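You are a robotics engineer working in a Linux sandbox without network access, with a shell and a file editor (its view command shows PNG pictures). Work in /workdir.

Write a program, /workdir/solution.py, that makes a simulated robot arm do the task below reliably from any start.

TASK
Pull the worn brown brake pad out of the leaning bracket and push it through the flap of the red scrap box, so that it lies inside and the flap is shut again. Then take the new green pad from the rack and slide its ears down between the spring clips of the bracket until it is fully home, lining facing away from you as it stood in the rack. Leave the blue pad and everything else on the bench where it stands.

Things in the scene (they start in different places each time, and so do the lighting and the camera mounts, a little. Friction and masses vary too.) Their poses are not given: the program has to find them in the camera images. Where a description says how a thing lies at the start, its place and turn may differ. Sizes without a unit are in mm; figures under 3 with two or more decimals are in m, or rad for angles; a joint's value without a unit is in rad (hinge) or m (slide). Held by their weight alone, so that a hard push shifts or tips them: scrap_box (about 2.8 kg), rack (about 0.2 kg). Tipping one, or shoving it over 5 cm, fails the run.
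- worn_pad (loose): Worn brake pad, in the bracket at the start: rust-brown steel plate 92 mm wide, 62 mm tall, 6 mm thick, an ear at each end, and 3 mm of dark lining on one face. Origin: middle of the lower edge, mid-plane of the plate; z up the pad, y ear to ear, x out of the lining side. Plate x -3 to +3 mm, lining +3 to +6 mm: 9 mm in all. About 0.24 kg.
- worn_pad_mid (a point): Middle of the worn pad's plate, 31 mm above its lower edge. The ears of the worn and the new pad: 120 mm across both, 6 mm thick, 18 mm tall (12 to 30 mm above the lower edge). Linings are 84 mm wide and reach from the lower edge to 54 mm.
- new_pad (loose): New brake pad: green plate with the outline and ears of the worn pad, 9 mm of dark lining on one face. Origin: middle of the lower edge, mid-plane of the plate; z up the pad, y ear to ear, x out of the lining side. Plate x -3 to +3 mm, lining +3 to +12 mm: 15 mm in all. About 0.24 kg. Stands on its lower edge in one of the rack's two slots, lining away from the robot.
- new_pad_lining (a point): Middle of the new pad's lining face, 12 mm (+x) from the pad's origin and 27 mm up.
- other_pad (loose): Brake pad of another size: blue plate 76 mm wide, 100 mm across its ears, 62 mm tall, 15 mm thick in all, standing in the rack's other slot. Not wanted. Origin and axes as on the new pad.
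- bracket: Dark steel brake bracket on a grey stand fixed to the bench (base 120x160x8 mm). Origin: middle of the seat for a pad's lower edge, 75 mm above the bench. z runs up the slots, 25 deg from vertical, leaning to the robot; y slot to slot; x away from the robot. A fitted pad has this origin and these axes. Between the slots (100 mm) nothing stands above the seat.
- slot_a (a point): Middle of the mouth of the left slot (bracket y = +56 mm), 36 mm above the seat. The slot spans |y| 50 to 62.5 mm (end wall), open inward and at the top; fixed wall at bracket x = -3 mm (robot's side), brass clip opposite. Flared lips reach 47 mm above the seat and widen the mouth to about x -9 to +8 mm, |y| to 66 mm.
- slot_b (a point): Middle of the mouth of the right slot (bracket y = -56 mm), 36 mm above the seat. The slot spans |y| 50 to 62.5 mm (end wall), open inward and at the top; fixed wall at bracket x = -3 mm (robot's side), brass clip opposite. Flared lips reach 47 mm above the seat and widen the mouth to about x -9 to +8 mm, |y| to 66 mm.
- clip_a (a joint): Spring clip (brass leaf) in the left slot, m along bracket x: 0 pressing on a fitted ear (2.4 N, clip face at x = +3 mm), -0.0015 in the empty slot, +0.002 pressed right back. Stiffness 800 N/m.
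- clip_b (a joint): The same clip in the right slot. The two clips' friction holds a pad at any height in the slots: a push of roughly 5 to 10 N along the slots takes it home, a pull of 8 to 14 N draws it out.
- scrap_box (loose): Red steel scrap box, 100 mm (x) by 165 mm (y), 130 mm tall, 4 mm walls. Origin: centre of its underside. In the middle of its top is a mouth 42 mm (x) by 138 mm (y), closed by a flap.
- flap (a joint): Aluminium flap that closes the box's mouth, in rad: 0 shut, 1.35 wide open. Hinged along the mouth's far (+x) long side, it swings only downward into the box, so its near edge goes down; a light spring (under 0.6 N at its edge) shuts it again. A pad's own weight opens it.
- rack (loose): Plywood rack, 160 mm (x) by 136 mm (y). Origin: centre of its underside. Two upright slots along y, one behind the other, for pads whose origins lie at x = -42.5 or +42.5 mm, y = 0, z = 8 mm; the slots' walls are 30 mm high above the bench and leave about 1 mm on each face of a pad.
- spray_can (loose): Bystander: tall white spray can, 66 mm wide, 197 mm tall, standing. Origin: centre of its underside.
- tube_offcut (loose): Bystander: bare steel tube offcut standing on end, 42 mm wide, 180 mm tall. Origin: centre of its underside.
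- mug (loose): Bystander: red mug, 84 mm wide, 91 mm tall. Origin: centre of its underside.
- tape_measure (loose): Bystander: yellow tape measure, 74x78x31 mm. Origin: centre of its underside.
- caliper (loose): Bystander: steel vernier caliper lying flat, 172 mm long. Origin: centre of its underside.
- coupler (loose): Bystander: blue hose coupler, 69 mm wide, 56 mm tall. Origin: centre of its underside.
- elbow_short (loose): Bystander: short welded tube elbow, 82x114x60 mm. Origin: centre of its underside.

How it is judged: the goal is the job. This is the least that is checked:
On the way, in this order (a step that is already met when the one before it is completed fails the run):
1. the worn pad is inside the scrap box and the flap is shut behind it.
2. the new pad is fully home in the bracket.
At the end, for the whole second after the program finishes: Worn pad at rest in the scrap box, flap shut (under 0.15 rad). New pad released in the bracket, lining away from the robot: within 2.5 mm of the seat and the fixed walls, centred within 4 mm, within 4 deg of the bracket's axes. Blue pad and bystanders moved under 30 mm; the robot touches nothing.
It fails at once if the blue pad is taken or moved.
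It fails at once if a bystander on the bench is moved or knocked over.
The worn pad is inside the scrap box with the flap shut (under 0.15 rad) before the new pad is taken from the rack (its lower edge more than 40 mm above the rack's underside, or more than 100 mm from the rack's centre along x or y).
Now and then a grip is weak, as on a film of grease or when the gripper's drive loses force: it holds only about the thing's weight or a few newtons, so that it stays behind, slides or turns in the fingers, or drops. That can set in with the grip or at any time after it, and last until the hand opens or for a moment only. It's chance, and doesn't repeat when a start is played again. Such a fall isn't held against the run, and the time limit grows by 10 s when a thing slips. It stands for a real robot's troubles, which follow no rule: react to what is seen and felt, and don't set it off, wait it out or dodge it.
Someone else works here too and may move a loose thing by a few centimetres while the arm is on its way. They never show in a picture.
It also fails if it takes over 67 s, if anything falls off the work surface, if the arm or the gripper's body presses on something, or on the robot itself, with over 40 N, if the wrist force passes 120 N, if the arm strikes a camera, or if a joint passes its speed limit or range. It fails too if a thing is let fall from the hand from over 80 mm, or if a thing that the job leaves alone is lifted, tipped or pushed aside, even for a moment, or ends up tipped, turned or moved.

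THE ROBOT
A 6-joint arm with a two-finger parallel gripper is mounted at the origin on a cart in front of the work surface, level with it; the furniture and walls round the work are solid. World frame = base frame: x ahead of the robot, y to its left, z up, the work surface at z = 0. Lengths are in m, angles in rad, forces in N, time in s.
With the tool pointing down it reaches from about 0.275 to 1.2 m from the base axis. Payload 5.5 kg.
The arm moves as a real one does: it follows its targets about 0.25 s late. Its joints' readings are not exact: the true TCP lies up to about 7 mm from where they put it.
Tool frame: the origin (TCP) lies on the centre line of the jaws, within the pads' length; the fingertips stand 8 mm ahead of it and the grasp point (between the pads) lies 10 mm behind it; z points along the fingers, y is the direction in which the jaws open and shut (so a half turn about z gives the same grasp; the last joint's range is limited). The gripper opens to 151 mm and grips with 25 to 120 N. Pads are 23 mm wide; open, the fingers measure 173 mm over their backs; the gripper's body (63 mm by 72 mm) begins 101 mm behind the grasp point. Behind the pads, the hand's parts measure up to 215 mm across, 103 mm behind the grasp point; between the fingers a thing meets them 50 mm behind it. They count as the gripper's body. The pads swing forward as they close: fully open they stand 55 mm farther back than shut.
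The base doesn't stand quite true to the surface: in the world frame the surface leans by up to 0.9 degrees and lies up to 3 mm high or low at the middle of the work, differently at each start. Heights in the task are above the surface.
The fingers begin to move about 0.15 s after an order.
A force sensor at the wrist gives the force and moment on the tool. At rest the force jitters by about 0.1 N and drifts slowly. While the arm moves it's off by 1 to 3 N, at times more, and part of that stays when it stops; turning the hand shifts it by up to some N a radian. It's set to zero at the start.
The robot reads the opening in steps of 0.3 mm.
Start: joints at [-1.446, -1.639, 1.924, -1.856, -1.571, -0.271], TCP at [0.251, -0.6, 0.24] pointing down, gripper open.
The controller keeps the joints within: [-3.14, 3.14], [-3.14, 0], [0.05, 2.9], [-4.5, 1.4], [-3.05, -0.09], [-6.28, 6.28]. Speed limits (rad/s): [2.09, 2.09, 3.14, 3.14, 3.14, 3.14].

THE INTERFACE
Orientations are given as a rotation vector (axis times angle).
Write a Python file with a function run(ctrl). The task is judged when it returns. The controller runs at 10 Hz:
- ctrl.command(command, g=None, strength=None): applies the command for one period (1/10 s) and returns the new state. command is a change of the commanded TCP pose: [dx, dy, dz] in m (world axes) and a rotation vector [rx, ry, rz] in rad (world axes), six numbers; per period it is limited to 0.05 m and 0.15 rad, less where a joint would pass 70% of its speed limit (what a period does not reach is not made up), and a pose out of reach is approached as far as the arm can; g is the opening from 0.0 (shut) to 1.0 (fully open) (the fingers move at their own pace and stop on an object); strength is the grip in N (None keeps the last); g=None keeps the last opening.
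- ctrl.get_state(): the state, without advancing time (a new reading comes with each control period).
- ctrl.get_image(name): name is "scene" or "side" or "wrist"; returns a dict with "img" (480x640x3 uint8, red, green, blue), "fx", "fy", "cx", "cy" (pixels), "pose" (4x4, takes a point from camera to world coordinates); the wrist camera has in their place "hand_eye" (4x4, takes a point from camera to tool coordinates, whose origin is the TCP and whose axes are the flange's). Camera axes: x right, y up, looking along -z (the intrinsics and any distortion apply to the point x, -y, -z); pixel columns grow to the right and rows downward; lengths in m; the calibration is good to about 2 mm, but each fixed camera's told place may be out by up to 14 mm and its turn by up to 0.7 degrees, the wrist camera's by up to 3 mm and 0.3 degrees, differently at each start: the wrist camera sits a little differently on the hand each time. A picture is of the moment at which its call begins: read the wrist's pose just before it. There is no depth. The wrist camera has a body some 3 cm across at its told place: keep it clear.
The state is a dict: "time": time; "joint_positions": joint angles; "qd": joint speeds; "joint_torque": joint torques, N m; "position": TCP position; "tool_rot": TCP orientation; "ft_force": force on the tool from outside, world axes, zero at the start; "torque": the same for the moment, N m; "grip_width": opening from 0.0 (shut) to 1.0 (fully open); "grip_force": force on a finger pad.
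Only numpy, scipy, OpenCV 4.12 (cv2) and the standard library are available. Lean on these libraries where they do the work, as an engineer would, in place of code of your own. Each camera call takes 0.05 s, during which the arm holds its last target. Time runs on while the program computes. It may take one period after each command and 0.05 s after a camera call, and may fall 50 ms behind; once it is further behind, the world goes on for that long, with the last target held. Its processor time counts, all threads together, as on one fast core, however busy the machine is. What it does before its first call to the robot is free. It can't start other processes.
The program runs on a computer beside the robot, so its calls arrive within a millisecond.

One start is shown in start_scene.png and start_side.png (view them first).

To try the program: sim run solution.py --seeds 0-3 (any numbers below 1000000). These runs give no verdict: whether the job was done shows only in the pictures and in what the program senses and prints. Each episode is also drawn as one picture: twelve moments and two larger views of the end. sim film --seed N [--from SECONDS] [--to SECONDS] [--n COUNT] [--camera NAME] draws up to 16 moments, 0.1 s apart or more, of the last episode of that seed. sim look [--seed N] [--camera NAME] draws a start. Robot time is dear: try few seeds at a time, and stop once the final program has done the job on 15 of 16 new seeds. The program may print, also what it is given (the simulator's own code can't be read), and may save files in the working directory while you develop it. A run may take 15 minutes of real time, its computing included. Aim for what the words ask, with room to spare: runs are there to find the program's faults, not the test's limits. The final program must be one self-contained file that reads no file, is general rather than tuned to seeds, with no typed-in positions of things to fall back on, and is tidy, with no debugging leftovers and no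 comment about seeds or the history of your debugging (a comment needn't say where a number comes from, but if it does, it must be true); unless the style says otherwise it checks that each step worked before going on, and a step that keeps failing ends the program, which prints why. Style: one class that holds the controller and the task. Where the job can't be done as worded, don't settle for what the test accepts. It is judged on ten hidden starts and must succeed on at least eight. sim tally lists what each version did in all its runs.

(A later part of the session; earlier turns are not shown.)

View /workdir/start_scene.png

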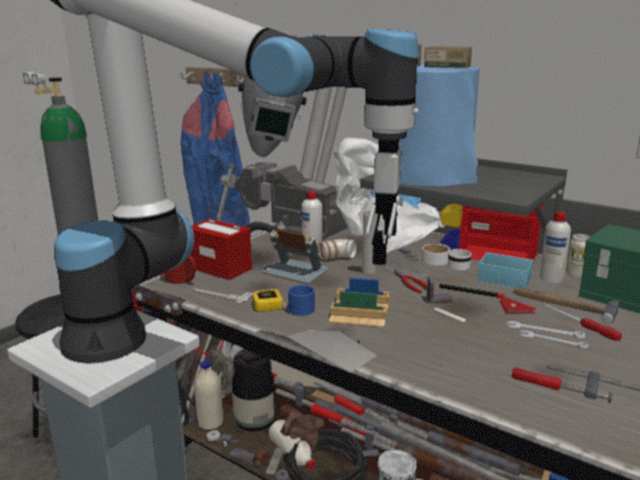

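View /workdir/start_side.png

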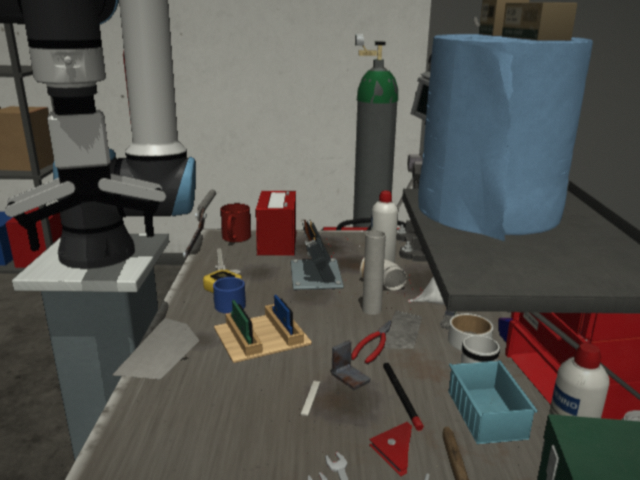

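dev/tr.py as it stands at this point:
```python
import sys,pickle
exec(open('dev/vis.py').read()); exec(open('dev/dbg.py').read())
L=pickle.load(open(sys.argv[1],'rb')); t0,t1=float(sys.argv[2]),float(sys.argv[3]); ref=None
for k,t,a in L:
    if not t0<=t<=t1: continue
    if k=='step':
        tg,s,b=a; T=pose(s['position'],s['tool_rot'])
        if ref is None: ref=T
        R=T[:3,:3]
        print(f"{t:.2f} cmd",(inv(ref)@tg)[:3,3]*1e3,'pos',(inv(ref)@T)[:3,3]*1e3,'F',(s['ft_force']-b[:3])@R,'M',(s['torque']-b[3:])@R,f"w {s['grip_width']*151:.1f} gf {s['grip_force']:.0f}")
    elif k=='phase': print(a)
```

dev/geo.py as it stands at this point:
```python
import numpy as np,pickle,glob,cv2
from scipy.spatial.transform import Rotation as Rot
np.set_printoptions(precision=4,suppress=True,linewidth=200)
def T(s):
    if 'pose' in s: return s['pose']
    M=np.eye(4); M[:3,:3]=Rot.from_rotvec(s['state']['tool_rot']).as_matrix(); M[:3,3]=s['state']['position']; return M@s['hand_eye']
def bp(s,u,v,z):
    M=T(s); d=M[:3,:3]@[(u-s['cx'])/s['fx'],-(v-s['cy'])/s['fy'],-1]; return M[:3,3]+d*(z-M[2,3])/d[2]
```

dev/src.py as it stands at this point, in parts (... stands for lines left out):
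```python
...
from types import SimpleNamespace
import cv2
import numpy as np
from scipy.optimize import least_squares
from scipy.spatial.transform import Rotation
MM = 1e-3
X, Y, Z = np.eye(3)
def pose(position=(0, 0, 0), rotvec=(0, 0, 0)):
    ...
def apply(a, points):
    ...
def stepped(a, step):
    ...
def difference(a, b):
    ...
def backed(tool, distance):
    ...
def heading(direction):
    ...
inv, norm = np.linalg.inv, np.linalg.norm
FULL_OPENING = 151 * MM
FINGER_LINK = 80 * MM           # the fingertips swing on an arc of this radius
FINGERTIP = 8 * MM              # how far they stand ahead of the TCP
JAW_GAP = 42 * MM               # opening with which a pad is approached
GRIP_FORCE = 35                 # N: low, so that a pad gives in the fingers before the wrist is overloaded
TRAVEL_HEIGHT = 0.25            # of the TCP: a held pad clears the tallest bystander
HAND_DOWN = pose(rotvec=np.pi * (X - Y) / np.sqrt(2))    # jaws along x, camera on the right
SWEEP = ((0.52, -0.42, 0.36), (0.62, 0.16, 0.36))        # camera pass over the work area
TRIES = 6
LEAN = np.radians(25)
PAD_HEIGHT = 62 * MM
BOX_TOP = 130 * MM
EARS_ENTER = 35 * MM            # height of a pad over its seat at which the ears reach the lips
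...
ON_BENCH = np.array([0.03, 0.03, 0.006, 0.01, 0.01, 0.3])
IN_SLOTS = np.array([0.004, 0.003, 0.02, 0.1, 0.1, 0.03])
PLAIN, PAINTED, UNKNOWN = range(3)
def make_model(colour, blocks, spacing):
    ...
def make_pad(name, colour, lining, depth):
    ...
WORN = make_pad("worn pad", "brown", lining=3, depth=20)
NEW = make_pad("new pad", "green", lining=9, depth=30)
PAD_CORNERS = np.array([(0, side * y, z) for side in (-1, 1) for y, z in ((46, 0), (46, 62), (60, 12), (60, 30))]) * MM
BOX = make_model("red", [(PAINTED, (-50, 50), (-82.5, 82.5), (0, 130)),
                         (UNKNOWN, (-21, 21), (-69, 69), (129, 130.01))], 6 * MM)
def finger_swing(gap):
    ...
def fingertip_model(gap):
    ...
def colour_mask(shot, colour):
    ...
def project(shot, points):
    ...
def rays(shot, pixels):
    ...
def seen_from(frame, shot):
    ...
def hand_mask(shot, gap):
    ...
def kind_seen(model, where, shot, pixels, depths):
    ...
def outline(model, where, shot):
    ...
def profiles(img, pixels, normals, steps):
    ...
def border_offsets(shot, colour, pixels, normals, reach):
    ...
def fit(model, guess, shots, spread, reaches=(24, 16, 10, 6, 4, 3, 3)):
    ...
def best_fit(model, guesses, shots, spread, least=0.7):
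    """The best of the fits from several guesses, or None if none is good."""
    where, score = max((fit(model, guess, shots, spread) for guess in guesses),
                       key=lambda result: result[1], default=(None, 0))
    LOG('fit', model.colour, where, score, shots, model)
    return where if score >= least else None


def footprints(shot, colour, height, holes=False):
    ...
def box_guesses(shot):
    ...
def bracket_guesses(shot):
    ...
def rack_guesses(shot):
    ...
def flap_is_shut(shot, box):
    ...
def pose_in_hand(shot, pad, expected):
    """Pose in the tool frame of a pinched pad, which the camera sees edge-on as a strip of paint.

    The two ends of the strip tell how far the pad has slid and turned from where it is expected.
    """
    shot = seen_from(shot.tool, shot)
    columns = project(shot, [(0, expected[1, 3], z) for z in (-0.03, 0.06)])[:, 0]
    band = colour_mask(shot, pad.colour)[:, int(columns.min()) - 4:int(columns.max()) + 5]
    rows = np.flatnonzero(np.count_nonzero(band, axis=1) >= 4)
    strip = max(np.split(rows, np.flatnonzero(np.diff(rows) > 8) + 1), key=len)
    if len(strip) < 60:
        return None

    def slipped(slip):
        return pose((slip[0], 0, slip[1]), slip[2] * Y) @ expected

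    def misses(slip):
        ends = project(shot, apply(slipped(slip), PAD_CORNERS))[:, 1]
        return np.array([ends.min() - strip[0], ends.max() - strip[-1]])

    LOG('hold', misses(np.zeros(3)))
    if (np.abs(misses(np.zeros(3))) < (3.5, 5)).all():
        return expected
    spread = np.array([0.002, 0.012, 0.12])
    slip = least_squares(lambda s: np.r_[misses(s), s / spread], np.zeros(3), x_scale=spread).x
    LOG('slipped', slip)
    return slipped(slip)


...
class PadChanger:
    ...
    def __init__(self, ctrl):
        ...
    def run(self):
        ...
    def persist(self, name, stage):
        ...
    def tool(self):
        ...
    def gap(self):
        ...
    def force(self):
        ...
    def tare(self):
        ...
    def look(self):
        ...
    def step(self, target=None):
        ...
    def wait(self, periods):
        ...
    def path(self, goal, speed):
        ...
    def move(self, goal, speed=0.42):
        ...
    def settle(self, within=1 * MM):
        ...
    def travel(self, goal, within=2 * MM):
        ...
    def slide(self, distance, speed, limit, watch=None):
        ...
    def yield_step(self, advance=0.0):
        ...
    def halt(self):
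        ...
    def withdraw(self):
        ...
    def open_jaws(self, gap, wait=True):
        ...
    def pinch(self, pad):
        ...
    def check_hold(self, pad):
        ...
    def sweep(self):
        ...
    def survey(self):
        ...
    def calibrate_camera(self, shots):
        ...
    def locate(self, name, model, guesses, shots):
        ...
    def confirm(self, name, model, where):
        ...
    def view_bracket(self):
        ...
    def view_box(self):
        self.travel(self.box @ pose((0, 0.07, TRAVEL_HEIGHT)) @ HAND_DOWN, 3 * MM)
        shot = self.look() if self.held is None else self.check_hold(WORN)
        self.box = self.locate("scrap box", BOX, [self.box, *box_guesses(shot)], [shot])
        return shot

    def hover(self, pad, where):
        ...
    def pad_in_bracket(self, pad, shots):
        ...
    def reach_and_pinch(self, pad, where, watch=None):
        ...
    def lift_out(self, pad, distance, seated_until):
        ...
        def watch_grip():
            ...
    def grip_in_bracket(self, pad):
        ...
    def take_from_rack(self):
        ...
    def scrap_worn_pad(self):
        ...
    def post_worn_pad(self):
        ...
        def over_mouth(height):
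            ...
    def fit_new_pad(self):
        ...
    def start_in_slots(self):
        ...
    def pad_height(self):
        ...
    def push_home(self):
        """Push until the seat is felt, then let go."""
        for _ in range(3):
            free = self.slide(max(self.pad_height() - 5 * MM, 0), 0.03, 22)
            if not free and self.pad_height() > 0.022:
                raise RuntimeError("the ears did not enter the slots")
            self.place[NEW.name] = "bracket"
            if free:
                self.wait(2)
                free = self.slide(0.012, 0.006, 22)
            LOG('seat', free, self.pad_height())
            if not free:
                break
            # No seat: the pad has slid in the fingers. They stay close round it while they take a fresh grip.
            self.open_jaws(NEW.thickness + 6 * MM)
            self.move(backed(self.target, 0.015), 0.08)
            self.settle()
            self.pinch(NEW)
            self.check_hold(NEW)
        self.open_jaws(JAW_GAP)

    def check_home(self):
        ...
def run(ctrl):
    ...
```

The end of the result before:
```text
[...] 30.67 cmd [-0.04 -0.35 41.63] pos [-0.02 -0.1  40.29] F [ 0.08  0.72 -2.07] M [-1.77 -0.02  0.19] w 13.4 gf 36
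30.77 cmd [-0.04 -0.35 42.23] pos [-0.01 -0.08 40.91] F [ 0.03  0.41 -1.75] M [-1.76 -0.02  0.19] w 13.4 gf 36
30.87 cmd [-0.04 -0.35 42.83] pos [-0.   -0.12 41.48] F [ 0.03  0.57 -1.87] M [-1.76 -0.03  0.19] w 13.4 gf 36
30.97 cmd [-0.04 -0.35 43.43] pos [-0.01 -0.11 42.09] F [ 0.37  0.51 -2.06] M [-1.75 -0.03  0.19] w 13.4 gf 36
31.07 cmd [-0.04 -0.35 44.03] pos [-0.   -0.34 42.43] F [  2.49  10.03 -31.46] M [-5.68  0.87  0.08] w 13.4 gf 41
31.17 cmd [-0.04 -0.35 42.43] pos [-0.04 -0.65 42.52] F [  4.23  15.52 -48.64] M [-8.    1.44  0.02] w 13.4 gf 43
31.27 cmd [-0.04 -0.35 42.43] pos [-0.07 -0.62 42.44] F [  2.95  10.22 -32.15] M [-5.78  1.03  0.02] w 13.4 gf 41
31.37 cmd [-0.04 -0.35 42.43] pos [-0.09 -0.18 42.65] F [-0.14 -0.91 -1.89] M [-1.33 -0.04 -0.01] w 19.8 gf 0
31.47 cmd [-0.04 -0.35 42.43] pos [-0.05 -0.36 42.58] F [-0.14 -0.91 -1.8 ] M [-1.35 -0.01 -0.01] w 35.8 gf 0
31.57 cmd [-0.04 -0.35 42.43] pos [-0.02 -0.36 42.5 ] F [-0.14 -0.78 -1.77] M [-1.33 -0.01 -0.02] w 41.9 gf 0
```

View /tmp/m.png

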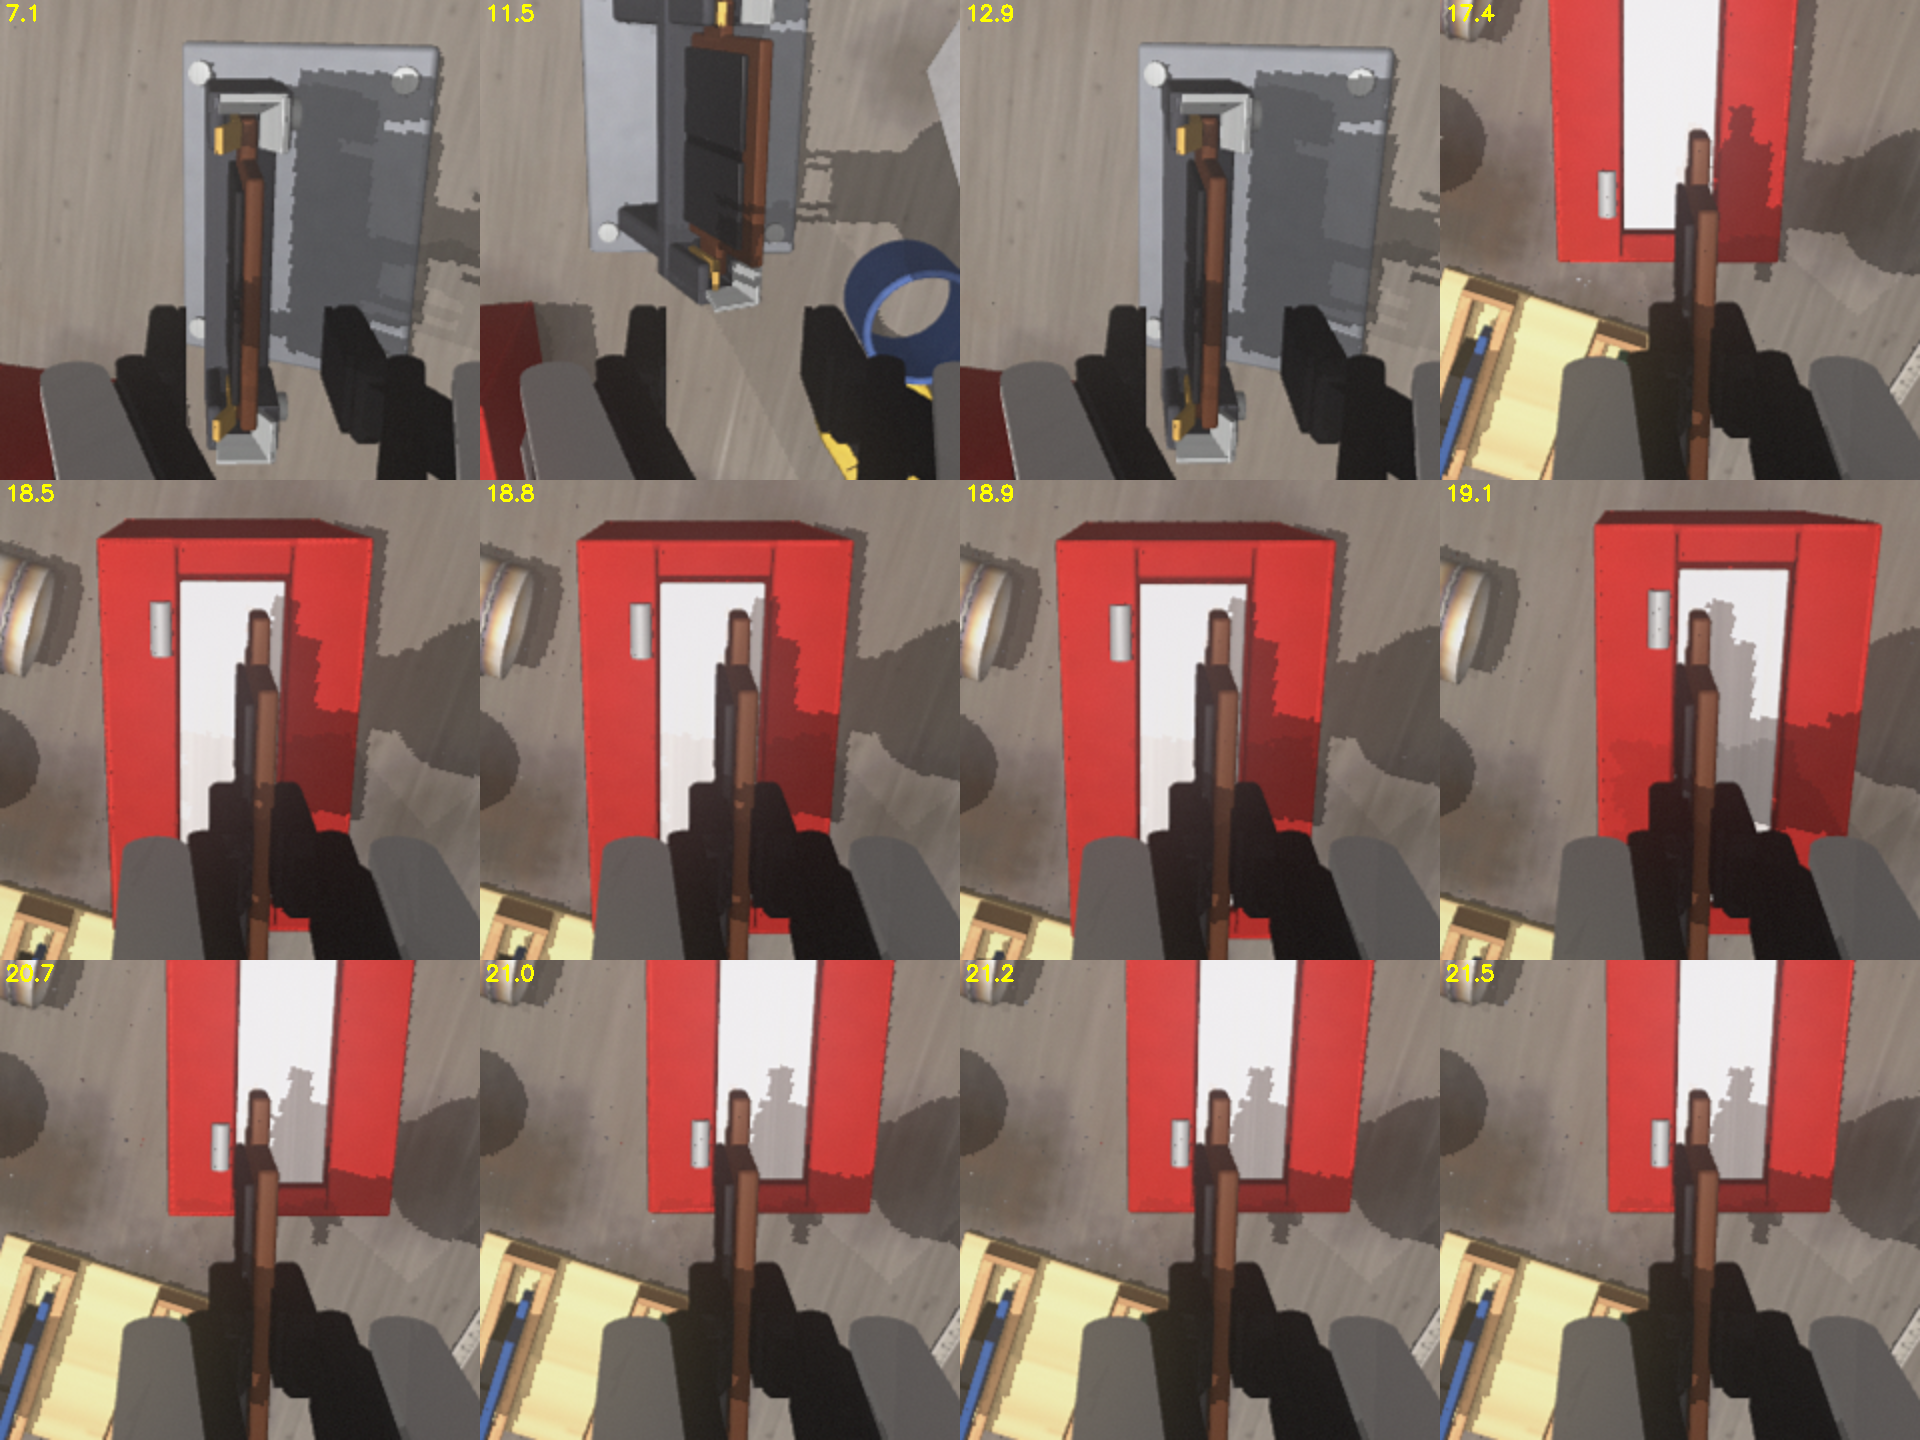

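```bash
cd /workdir; python3 - <<'E'
s=open('dev/src.py').read()
def rep(a,b):
    global s
    assert s.count(a)==1,a
    s=s.replace(a,b)
rep('''    """The best of the fits from several guesses, or None if none is good."""
    where, score = max((fit(model, guess, shots, spread) for guess in guesses),
                       key=lambda result: result[1], default=(None, 0))
    LOG('fit', model.colour, where, score, shots, model)
    return where if score >= least else None
''','''    """The best of the fits from several guesses (or the first that is beyond doubt); None if none is good."""
    best, best_score = None, least
    for guess in guesses:
        where, score = fit(model, guess, shots, spread)
        if score > best_score:
            best, best_score = where, score
        if score > 0.93:
            break
    LOG('fit', model.colour, best, best_score, shots, model)
    return best


def around(where):
    """Guesses for a thing that may have been pushed a few centimetres."""
    offsets = sorted(((x, y, 0) for x in np.linspace(-0.05, 0.05, 5) for y in np.linspace(-0.05, 0.05, 5)), key=norm)
    return [pose(offset) @ where for offset in offsets]
''')
rep("[self.box, *box_guesses(shot)]","[*box_guesses(shot), *around(self.box)]")
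rep("return np.array([ends.min() - strip[0], ends.max() - strip[-1]])","return np.array([ends.min() + 1.5 - strip[0], ends.max() - strip[-1]])")
rep("< (3.5, 5)).all()","< (4, 5)).all()")
rep("self.pad_height() - 5 * MM, 0), 0.03, 22)","self.pad_height() - 6 * MM, 0), 0.03, 20)")
rep("self.slide(0.012, 0.006, 22)","self.slide(0.015, 0.006, 16)")
open('dev/src.py','w').write(s)
E
cat dev/src.py dev/wrap.py > dev/d.py; sim run dev/d.py --seeds 9-18 > /tmp/o.txt; grep -v -e survey -e drawn /tmp/o.txt | cut -c1-170
```

```text
seed 9: ran (36.59 s, 0.29 s of it while the program computed)
  peaks (forces smoothed over 0.04 s; joint_speed as a share of its limit): {'wrist_N': 23.67, 'joint_speed': 0.52}; upsets: ['scrap_box was moved 22 mm at 13.0 s']
  printed:
    3.3 cal [ 0.58 -1.54  0.  ] 0.567
    5.7 fit brown [ 479.25 -379.87   79.65] ypr [  9.3  -24.89  -0.15] 0.983
    7.1 fit brown [ 479.14 -379.91   79.6 ] ypr [  9.48 -24.79  -0.28] 0.862
    11.5 hold [-2.69  0.48]
    11.5 fit red [ 584.85 -158.7     3.23] ypr [14.21  0.02 -0.  ] 0.941
    12.7 fit red [ 584.48 -159.68    3.3 ] ypr [14.26  0.3  -0.46] 0.974
    13.2 s, trying to scrap the worn pad: the scrap box has moved
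    14.8 hold [-2.69  0.48]
    14.8 fit red [ 565.41 -170.44    3.96] ypr [14.21  0.3  -0.45] 0.956
    16.0 fit red [ 565.05 -170.71    3.76] ypr [14.27  0.5  -0.57] 0.981
    20.4 fit red [ 565.78 -169.51    3.58] ypr [14.19  0.02 -0.02] 1.0
    21.9 fit green [566.78  78.27   8.34] ypr [-5.3   0.08 -0.05] 0.97
    23.7 fit green [566.61  78.58   8.72] ypr [-5.32  0.23 -0.08] 0.991
    28.8 hold [0.77 0.47]
    32.5 seat False -0.0
    35.2 fit green [-0.89 -1.11  0.83] ypr [ 0.44  1.22 -0.53] 1.0
    Done: the worn pad is in the scrap box and the new pad is home.
    data/r_1799219232.656.pkl
seed 10: ran (33.39 s, 0.29 s of it while the program computed)
  peaks (forces smoothed over 0.04 s; joint_speed as a share of its limit): {'wrist_N': 39.13, 'joint_speed': 0.45}
  printed:
    3.3 cal [2.66 1.82 0.  ] 0.888
    5.6 fit brown [ 478.53 -345.76   77.58] ypr [-12.12 -24.94   0.01] 1.0
    7.0 fit brown [ 478.54 -346.02   79.54] ypr [-11.94 -24.71  -0.08] 0.968
    11.5 hold [0.56 2.28]
    11.5 fit red [550.39 -96.78   3.88] ypr [11.66 -0.05  0.1 ] 0.956
    12.7 fit red [550.15 -96.6    4.02] ypr [11.69  0.07  0.2 ] 0.981
    17.1 fit red [550.49 -96.89   4.22] ypr [11.67  0.01  0.07] 1.0
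    18.4 fit green [673.08 110.97  11.61] ypr [10.63 -0.01  0.05] 1.0
    20.1 fit green [672.61 110.91  13.21] ypr [10.81  0.02  0.08] 1.0
    25.5 hold [2.13 6.35]
    25.5 slipped [ 0.22  5.71 10.05]
    29.3 seat False -0.0
    32.0 fit green [-0.58  0.73  0.72] ypr [0.14 0.68 0.32] 1.0
    Done: the worn pad is in the scrap box and the new pad is home.
    data/r_1799219232.621.pkl
seed 11: ran (34.23 s, 0.42 s of it while the program computed)
  peaks (forces smoothed over 0.04 s; joint_speed as a share of its limit): {'wrist_N': 53.63, 'joint_speed': 0.39}
  printed:
    3.3 cal [ 3.45 -1.52  0.  ] 0.961
    4.7 fit brown [550.28  75.2   71.97] ypr [-16.4  -24.98   0.07] 1.0
    6.1 fit brown [550.34  74.65  75.6 ] ypr [-15.99 -24.74  -0.11] 1.0
    11.3 hold [-0.2   3.35]
    11.3 fit red [ 469.55 -480.6     0.55] ypr [-12.87  -0.3   -0.06] 0.941
    12.5 fit red [ 469.47 -481.05    0.65] ypr [-12.84  -0.26  -0.31] 0.974
    17.0 fit red [ 469.03 -480.15    0.35] ypr [-12.91  -0.02  -0.04] 1.0
    18.5 fit green [ 516.64 -230.07    7.3 ] ypr [-9.71  0.02 -0.01] 1.0
    20.3 fit green [ 517.51 -228.92    4.92] ypr [-9.61 -0.01  0.03] 0.944
    25.4 hold [2.42 1.45]
    29.9 seat False -0.005
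    32.7 fit green [ 0.23 -1.77  0.29] ypr [ 0.01 -0.28 -0.29] 0.893
    Done: the worn pad is in the scrap box and the new pad is home.
    data/r_1799219232.521.pkl
seed 12: ran (33.76 s, 0.36 s of it while the program computed)
  peaks (forces smoothed over 0.04 s; joint_speed as a share of its limit): {'wrist_N': 36.11, 'joint_speed': 0.43}
  printed:
    3.3 cal [0.08 0.06 0.  ] 0.885
    5.5 fit brown [ 443.46 -282.1    78.57] ypr [-11.27 -24.99  -0.06] 1.0
    7.0 fit brown [ 443.59 -282.07   78.31] ypr [-10.97 -25.18  -0.22] 0.938
    11.8 hold [1.52 1.8 ]
    11.8 fit red [ 603.61 -227.03    6.66] ypr [-13.47  -0.27  -0.35] 0.956
    13.0 fit red [ 604.3  -227.19    6.71] ypr [-13.47  -0.55  -0.34] 0.975
    17.4 fit red [ 603.33 -226.27    6.25] ypr [-13.5   -0.06  -0.01] 1.0
    18.9 fit green [560.53  -9.28   9.86] ypr [18.2  -0.09 -0.02] 0.9
    20.6 fit green [560.22  -9.05  11.68] ypr [18.23 -0.26 -0.04] 0.971
    25.9 hold [1.95 1.77]
    29.3 seat False 0.002
    32.4 fit green [ 0.24 -0.21  0.2 ] ypr [ 0.07 -0.42 -0.58] 0.935
    Done: the worn pad is in the scrap box and the new pad is home.
    data/r_1799219232.562.pkl
seed 13: ran (33.1 s, 0.4 s of it while the program computed)
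  peaks (forces smoothed over 0.04 s; joint_speed as a share of its limit): {'wrist_N': 35.99, 'joint_speed': 0.46}; upsets: ['scrap_box was moved 32 mm at 6.1 s']
  printed:
    3.3 cal [ 0.66 -2.02  0.  ] 0.999
    5.6 fit brown [ 561.35 -362.49   77.93] ypr [ -8.41 -24.89  -0.13] 0.99
    6.8 fit brown [ 561.27 -362.7    79.44] ypr [ -8.13 -24.62  -0.31] 0.969
    11.1 hold [-1.56  4.59]
    11.1 fit red [ 522.43 -167.45    5.43] ypr [-17.32   0.11  -0.03] 0.912
    12.4 fit red [ 522.34 -167.64    5.29] ypr [-17.21   0.21  -0.22] 0.971
    16.9 fit red [ 522.57 -167.33    5.39] ypr [-17.32  -0.01   0.03] 1.0
    18.4 fit green [674.56  64.25  10.6 ] ypr [-10.84  -0.    -0.04] 1.0
    20.1 fit green [674.26  64.52  11.75] ypr [-10.71   0.1   -0.01] 1.0
    25.1 hold [ 0.9  -0.41]
    29.0 seat False -0.001
    31.8 fit green [-0.46 -0.22  0.36] ypr [-0.    0.44  0.03] 0.935
    Done: the worn pad is in the scrap box and the new pad is home.
    data/r_1799219317.463.pkl
seed 14: ran (33.93 s, 0.33 s of it while the program computed)
  peaks (forces smoothed over 0.04 s; joint_speed as a share of its limit): {'wrist_N': 43.97, 'joint_speed': 0.43}
  printed:
    3.3 cal [ 1.79 -0.8   0.  ] 0.91
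    5.1 fit brown [503.65 -92.37  76.17] ypr [ 12.18 -24.97  -0.07] 1.0
    6.5 fit brown [503.45 -92.28  75.22] ypr [ 12.19 -24.91  -0.1 ] 0.875
    11.1 hold [1.21 0.11]
    11.1 fit red [ 419.66 -416.36    3.7 ] ypr [ 7.24 -0.47 -0.38] 0.956
    12.2 fit red [ 419.88 -416.79    3.61] ypr [ 7.21 -0.52 -0.63] 0.975
    16.8 fit red [ 418.72 -415.78    3.43] ypr [ 7.22 -0.04 -0.03] 1.0
    18.8 fit green [624.54 101.41   9.44] ypr [ 3.97 -0.1  -0.01] 0.927
    20.6 fit green [624.65 101.84   9.75] ypr [ 4.34 -0.27 -0.04] 0.982
    25.8 hold [0.73 1.15]
    29.4 seat False 0.001
    32.5 fit green [ 0.38 -0.79  0.93] ypr [ 0.57 -0.09 -0.82] 0.961
    Done: the worn pad is in the scrap box and the new pad is home.
    data/r_1799219318.904.pkl
seed 15: ran (32.47 s, 0.28 s of it while the program computed)
  peaks (forces smoothed over 0.04 s; joint_speed as a share of its limit): {'wrist_N': 41.42, 'joint_speed': 0.39}
  printed:
    3.3 cal [0.86 2.55 0.  ] 0.978
    5.0 fit brown [658.23 -61.93  79.11] ypr [-15.76 -25.02   0.24] 1.0
    6.4 fit brown [658.24 -61.91  79.35] ypr [-15.78 -24.98   0.39] 0.989
    10.9 hold [-0.25  1.86]
    10.9 fit red [ 439.95 -489.59   -1.37] ypr [-5.51 -0.3   0.39] 0.956
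    12.1 fit red [ 440.04 -489.11   -1.36] ypr [-5.48 -0.28  0.6 ] 0.981
    16.5 fit red [ 439.59 -489.81   -1.3 ] ypr [-5.52 -0.04  0.08] 1.0
    18.0 fit green [ 449.74 -246.76    7.74] ypr [24.44 -0.15 -0.03] 0.938
    19.7 fit green [ 449.78 -246.52    7.39] ypr [24.55 -0.13 -0.04] 0.981
    24.6 hold [1.23 0.87]
    28.4 seat False -0.001
    31.1 fit green [-0.14 -0.21  0.7 ] ypr [-0.04  0.08  0.19] 1.0
    Done: the worn pad is in the scrap box and the new pad is home.
    data/r_1799219328.319.pkl
seed 16: ran (33.93 s, 0.53 s of it while the program computed)
  peaks (forces smoothed over 0.04 s; joint_speed as a share of its limit): {'wrist_N': 32.44, 'joint_speed': 0.46}; upsets: ['scrap_box was moved 20 mm at 8.1 s']
  printed:
    3.3 cal [2.65 0.06 0.  ] 0.741
    5.7 fit brown [ 483.58 -372.58   82.22] ypr [ -5.55 -24.95  -0.1 ] 0.971
    7.1 fit brown [ 483.57 -372.67   83.09] ypr [ -5.27 -24.83  -0.24] 0.867
    11.6 hold [1.54 6.27]
    11.6 slipped [ 0.07  6.54 -2.47]
    11.6 fit red [ 622.78 -169.59    7.  ] ypr [12.    0.01 -0.06] 0.912
    13.0 fit red [ 622.95 -170.55    7.13] ypr [12.05  0.05 -0.52] 0.971
    17.6 fit red [ 622.89 -169.65    7.43] ypr [11.95 -0.01 -0.02] 1.0
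    19.0 fit green [686.12  71.89  10.98] ypr [-0.24 -0.02 -0.03] 1.0
    20.8 fit green [685.57  72.23  12.95] ypr [-0.09  0.02  0.01] 0.967
    26.1 hold [1.12 0.34]
    29.8 seat False -0.0
    32.5 fit green [-0.59 -0.71 -0.19] ypr [ 0.36  0.49 -0.68] 1.0
    Done: the worn pad is in the scrap box and the new pad is home.
    data/r_1799219335.940.pkl
seed 17: ran (34.29 s, 0.29 s of it while the program computed)
  peaks (forces smoothed over 0.04 s; joint_speed as a share of its limit): {'wrist_N': 45.97, 'joint_speed': 0.37}
  printed:
    3.3 cal [-0.79 -0.04  0.  ] 0.91
    4.9 fit brown [507.99  14.05  82.04] ypr [ -4.89 -25.03   0.12] 0.99
    6.5 fit brown [507.93  14.08  82.37] ypr [ -4.83 -24.94   0.16] 0.963
    11.6 hold [0.16 0.63]
    11.6 fit red [ 443.49 -434.39    2.99] ypr [ 3.55 -0.19  0.05] 0.956
    12.8 fit red [ 443.55 -433.85    2.95] ypr [ 3.6  -0.15  0.27] 0.975
    17.3 fit red [ 443.24 -434.2     2.68] ypr [ 3.52 -0.03  0.08] 1.0
    18.8 fit green [ 513.15 -250.44    9.9 ] ypr [-28.07   0.    -0.  ] 0.935
    20.6 fit green [ 513.22 -250.04   10.86] ypr [-27.7   -0.05   0.08] 1.0
    25.8 hold [ 0.54 -0.43]
    29.8 seat False -0.001
    32.9 fit green [-0.15  0.05  0.43] ypr [-0.06  0.16  0.01] 0.968
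    Done: the worn pad is in the scrap box and the new pad is home.
    data/r_1799219406.776.pkl
seed 18: ran (35.39 s, 0.49 s of it while the program computed)
  peaks (forces smoothed over 0.04 s; joint_speed as a share of its limit): {'wrist_N': 45.44, 'joint_speed': 0.4}; upsets: ['scrap_box was moved 35 mm at 11.5 s']
  printed:
    3.3 cal [ 2.74 -0.79  0.  ] 0.98
    4.7 fit brown [564.44  93.42  81.15] ypr [-14.7  -25.06   0.16] 1.0
    6.1 fit brown [564.68  93.28  82.64] ypr [-14.57 -25.19   0.21] 0.969
    10.9 hold [-0.31  1.39]
    10.9 fit red [ 472.16 -390.3     5.19] ypr [ 2.26 -0.72 -0.  ] 0.956
    12.1 fit red None 0.7
    12.1 s, trying to scrap the worn pad: the scrap box is not where it was
    13.6 hold [0.69 1.39]
    13.6 fit red [ 501.48 -373.65    5.84] ypr [ 2.32 -0.02  0.03] 0.921
    14.7 fit red [ 502.32 -373.84    5.73] ypr [ 2.28 -0.34 -0.14] 0.969
    19.1 fit red [ 501.48 -373.28    5.4 ] ypr [ 2.26 -0.05  0.07] 1.0
    20.6 fit green [ 620.29 -151.02   10.7 ] ypr [-6.86 -0.07 -0.  ] 0.949
    22.3 fit green [ 619.61 -150.19   14.53] ypr [-6.73 -0.26  0.01] 0.99
    27.4 hold [1.27 0.47]
    31.1 seat False -0.001
    34.0 fit green [-0.19 -0.28 -0.07] ypr [ 0.19 -0.11 -0.24] 0.99
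    Done: the worn pad is in the scrap box and the new pad is home.
    data/r_1799219409.507.pkl
10 run
```

```bash
cd /workdir; python3 dev/tr.py data/r_1799219335.940.pkl 8.4 11 | cut -c1-140; python3 - <<'E'
import sys; sys.path.insert(0,'dev')
from geo import *
sh,_=pickle.load(open(sorted(glob.glob('data/s_*'))[2],'rb'))
cv2.imwrite('/tmp/m.png',np.hstack([cv2.resize(sh[i]['img'][...,::-1],None,fx=1.5,fy=1.5) for i in (2,3)]))
E
```

View /tmp/m.png

```text
8.43 cmd [-0.02 -0.01  0.27] pos [-0.  0.  0.] F [-0.54  0.31  0.02] M [-1.35 -0.02  0.  ] w 35.8 gf 0
8.53 cmd [-0.02 -0.01  0.27] pos [-0.02  0.01  0.16] F [-0.32  0.29  0.09] M [-1.35 -0.02 -0.  ] w 19.6 gf 0
8.63 cmd [-0.02 -0.01  0.27] pos [ 0.32 -0.45 -0.19] F [ -2.11  -0.18 -10.06] M [-1.55 -0.93 -0.07] w 6.1 gf 35
8.73 cmd [-0.02 -0.01  0.27] pos [ 0.38 -0.44 -0.21] F [ -3.08   1.02 -10.94] M [-1.49 -1.07 -0.07] w 6.1 gf 36
8.83 cmd [-0.05 -0.01 -6.6 ] pos [ 0.33 -0.32 -0.36] F [ 1.51 -1.66  3.05] M [-0.43  0.68 -0.08] w 6.1 gf 35
8.93 cmd [ -0.05  -0.01 -13.48] pos [-0.14 -0.16 -2.16] F [-0.22 -3.5   5.19] M [ 0.24  0.08 -0.06] w 6.1 gf 35
9.03 cmd [ -0.05  -0.07 -20.35] pos [-0.15 -0.22 -6.42] F [-1.28 -3.48  2.88] M [ 0.08 -0.04 -0.05] w 6.1 gf 33
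9.13 cmd [ -0.05  -0.13 -27.23] pos [ -0.11  -0.3  -11.98] F [-1.13 -4.01  4.26] M [ 0.5  -0.02 -0.05] w 5.0 gf 40
9.23 cmd [ -0.05  -0.22 -34.1 ] pos [ -0.11  -0.36 -18.2 ] F [-0.71 -3.13  5.03] M [ 0.46 -0.02 -0.06] w 5.0 gf 40
9.33 cmd [ -0.05  -0.26 -40.98] pos [ -0.06  -0.39 -24.77] F [-0.09 -3.94  3.77] M [ 0.4  -0.02 -0.05] w 5.0 gf 40
9.43 cmd [ -0.05  -0.34 -47.85] pos [  0.02  -0.24 -31.51] F [-1.17  1.55  2.2 ] M [-1.83 -0.02 -0.01] w 5.0 gf 39
9.53 cmd [ -0.05  -0.34 -54.73] pos [ -0.07  -0.05 -38.19] F [-1.04  0.84  2.  ] M [-1.75  0.01 -0.01] w 5.0 gf 39
9.63 cmd [ -0.05  -0.34 -54.73] pos [ -0.03  -0.15 -44.84] F [-0.3   1.14  2.05] M [-1.75  0.01 -0.01] w 5.0 gf 39
9.73 cmd [  0.02  -7.78 -70.8 ] pos [ -0.07  -0.37 -50.01] F [-0.76  2.26  2.55] M [-1.86 -0.   -0.01] w 5.0 gf 39
9.83 cmd [   0.15  -22.65 -102.95] pos [ -0.21  -2.78 -57.96] F [0.22 1.21 4.49] M [-1.95 -0.01 -0.01] w 5.0 gf 39
9.93 cmd [   0.22  -30.09 -119.03] pos [  0.26  -9.64 -73.64] F [-0.3  -0.04  2.33] M [-1.78  0.03  0.  ] w 5.0 gf 39
10.03 cmd [  -9.34  -33.85 -117.57] pos [  0.61 -18.21 -91.82] F [0.26 0.94 1.67] M [-1.69  0.17 -0.  ] w 5.0 gf 39
10.13 cmd [ -28.46  -41.38 -114.66] pos [  -2.67  -25.45 -104.28] F [-0.16  1.25  1.18] M [-1.76  0.26  0.  ] w 5.0 gf 39
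10.23 cmd [ -57.14  -52.66 -110.29] pos [ -12.33  -32.25 -109.77] F [2.03 3.5  1.83] M [-1.82  0.33 -0.01] w 5.0 gf 39
10.33 cmd [ -85.82  -63.94 -105.92] pos [ -29.36  -40.56 -110.45] F [0.27 0.99 0.74] M [-1.69  0.2   0.  ] w 5.0 gf 39
10.43 cmd [-114.5   -75.23 -101.56] pos [ -51.92  -50.36 -108.46] F [-1.88  2.99  1.94] M [-1.51  0.1   0.  ] w 5.0 gf 39
10.53 cmd [-143.18  -86.51  -97.19] pos [ -77.51  -60.91 -105.21] F [1.18 0.32 2.08] M [-1.32  0.03  0.  ] w 5.0 gf 39
10.63 cmd [-171.86  -97.8   -92.82] pos [-104.58  -71.86 -101.44] F [0.28 1.14 1.78] M [-1.14 -0.01 -0.  ] w 5.0 gf 39
10.73 cmd [-200.54 -109.08  -88.45] pos [-132.36  -83.02  -97.47] F [-0.64  0.7   2.44] M [-0.96 -0.02 -0.  ] w 5.0 gf 39
10.83 cmd [-229.22 -120.37  -84.08] pos [-160.47  -94.22  -93.41] F [0.16 1.12 0.72] M [-0.8  -0.02 -0.  ] w 5.0 gf 39
10.93 cmd [-257.91 -131.65  -79.72] pos [-188.75 -105.53  -89.32] F [-1.77  0.98  0.78] M [-0.61 -0.02 -0.01] w 5.0 gf 39
```

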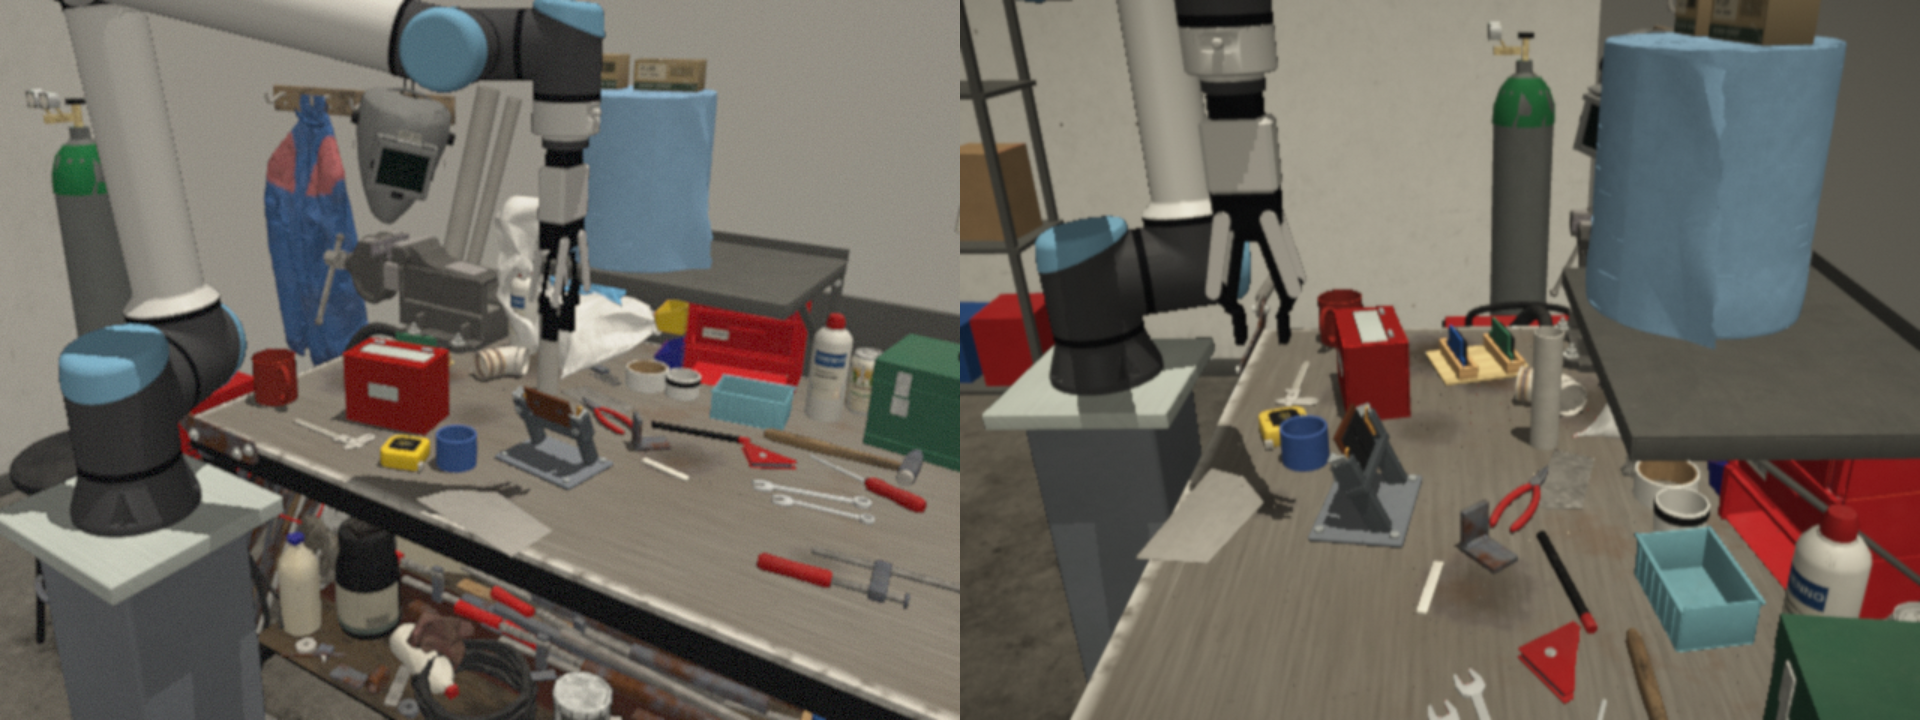

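```bash
cd /workdir; python3 - <<'E'
import sys; sys.path.insert(0,'dev')
from geo import *
sh,_=pickle.load(open(sorted(glob.glob('data/s_*'))[2],'rb'))
a,b=sh[2],sh[3]
for z in (.28,.3,.32): print(z,bp(a,783/1.5,308/1.5,z),bp(b,672/1.5,435/1.5,z),bp(b,608/1.5,270/1.5,z),bp(b,632/1.5,300/1.5,z))
E
cat > dev/inj.py <<'E'

# development only: let go of a pad once, some time after it was pinched
import os as _os
_I=dict(t=None,done=False)
_pinch=PadChanger.pinch
def _p(self,pad):
    _pinch(self,pad)
    if pad.name==INJ_PAD and _I['t'] is None: _I['t']=self.state['time']+INJ_DELAY
PadChanger.pinch=_p
_step2=PadChanger.step
def _s2(self,*a,**k):
    if _I['t'] and not _I['done'] and self.state['time']>=_I['t']:
        _I['n']=_I.get('n',0)+1
        self.opening=(0.0105 if INJ_PAD.startswith('worn') else 0.0165)/FULL_OPENING
        if _I['n']>4: self.opening=0.0; _I['done']=True; print('injected drop',self.state['time'],self.state['position'])
    return _step2(self,*a,**k)
PadChanger.step=_s2
E
(cat dev/src.py dev/wrap.py; echo "INJ_PAD='worn pad'; INJ_DELAY=1.6"; cat dev/inj.py) > dev/d.py; sim run dev/d.py --seeds 10-12 | grep -v -e survey -e ' fit '
```

```text
0.28 [ 0.6758 -0.7309  0.28  ] [ 0.7628 -0.7664  0.28  ] [ 0.7691 -0.3356  0.28  ] [ 0.7817 -0.4468  0.28  ]
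0.3 [ 0.6144 -0.7498  0.3   ] [ 0.7543 -0.8014  0.3   ] [ 0.7602 -0.395   0.3   ] [ 0.7721 -0.4999  0.3   ]
0.32 [ 0.553  -0.7687  0.32  ] [ 0.7457 -0.8365  0.32  ] [ 0.7513 -0.4543  0.32  ] [ 0.7625 -0.553   0.32  ]
seed 10: ran (13.76 s, 0.26 s of it while the program computed)
  peaks (forces smoothed over 0.04 s; joint_speed as a share of its limit): {'wrist_N': 13.08, 'joint_speed': 0.44}
  printed:
    3.3 cal [2.66 1.82 0.  ] 0.888
    injected drop 10.6083 [ 0.49 -0.19  0.25]
    10.9 s, trying to scrap the worn pad: the pad slipped out of the fingers
    12.4 s, trying to scrap the worn pad: the worn pad is not in the bracket
    12.4 s, trying to scrap the worn pad: loose
    12.4 s, trying to scrap the worn pad: loose
    12.4 s, trying to scrap the worn pad: loose
    12.4 s, trying to scrap the worn pad: loose
    Giving up: could not scrap the worn pad in 6 tries.
    data/r_1799219650.282.pkl
seed 11: ran (13.06 s, 0.26 s of it while the program computed)
  peaks (forces smoothed over 0.04 s; joint_speed as a share of its limit): {'wrist_N': 13.13, 'joint_speed': 0.41}
  printed:
    3.3 cal [ 3.45 -1.52  0.  ] 0.961
    injected drop 9.8083 [ 0.51 -0.03  0.25]
    10.1 s, trying to scrap the worn pad: the pad slipped out of the fingers
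    11.7 s, trying to scrap the worn pad: the worn pad is not in the bracket
    11.7 s, trying to scrap the worn pad: loose
    11.7 s, trying to scrap the worn pad: loose
    11.7 s, trying to scrap the worn pad: loose
    11.7 s, trying to scrap the worn pad: loose
    Giving up: could not scrap the worn pad in 6 tries.
    data/r_1799219650.278.pkl
seed 12: ran (13.32 s, 0.33 s of it while the program computed)
  peaks (forces smoothed over 0.04 s; joint_speed as a share of its limit): {'wrist_N': 13.37, 'joint_speed': 0.39}
  printed:
    3.3 cal [0.08 0.06 0.  ] 0.885
    injected drop 10.675 [ 0.45 -0.25  0.25]
    11.0 s, trying to scrap the worn pad: the pad slipped out of the fingers
    12.0 s, trying to scrap the worn pad: the worn pad is not in the bracket
    12.0 s, trying to scrap the worn pad: loose
    12.0 s, trying to scrap the worn pad: loose
    12.0 s, trying to scrap the worn pad: loose
    12.0 s, trying to scrap the worn pad: loose
    Giving up: could not scrap the worn pad in 6 tries.
    data/r_1799219650.377.pkl
seed 10 drawn, picture: /workdir/pics/film_35_10.png
seed 11 drawn, picture: /workdir/pics/film_35_11.png
seed 12 drawn, picture: /workdir/pics/film_35_12.png
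3 run
```

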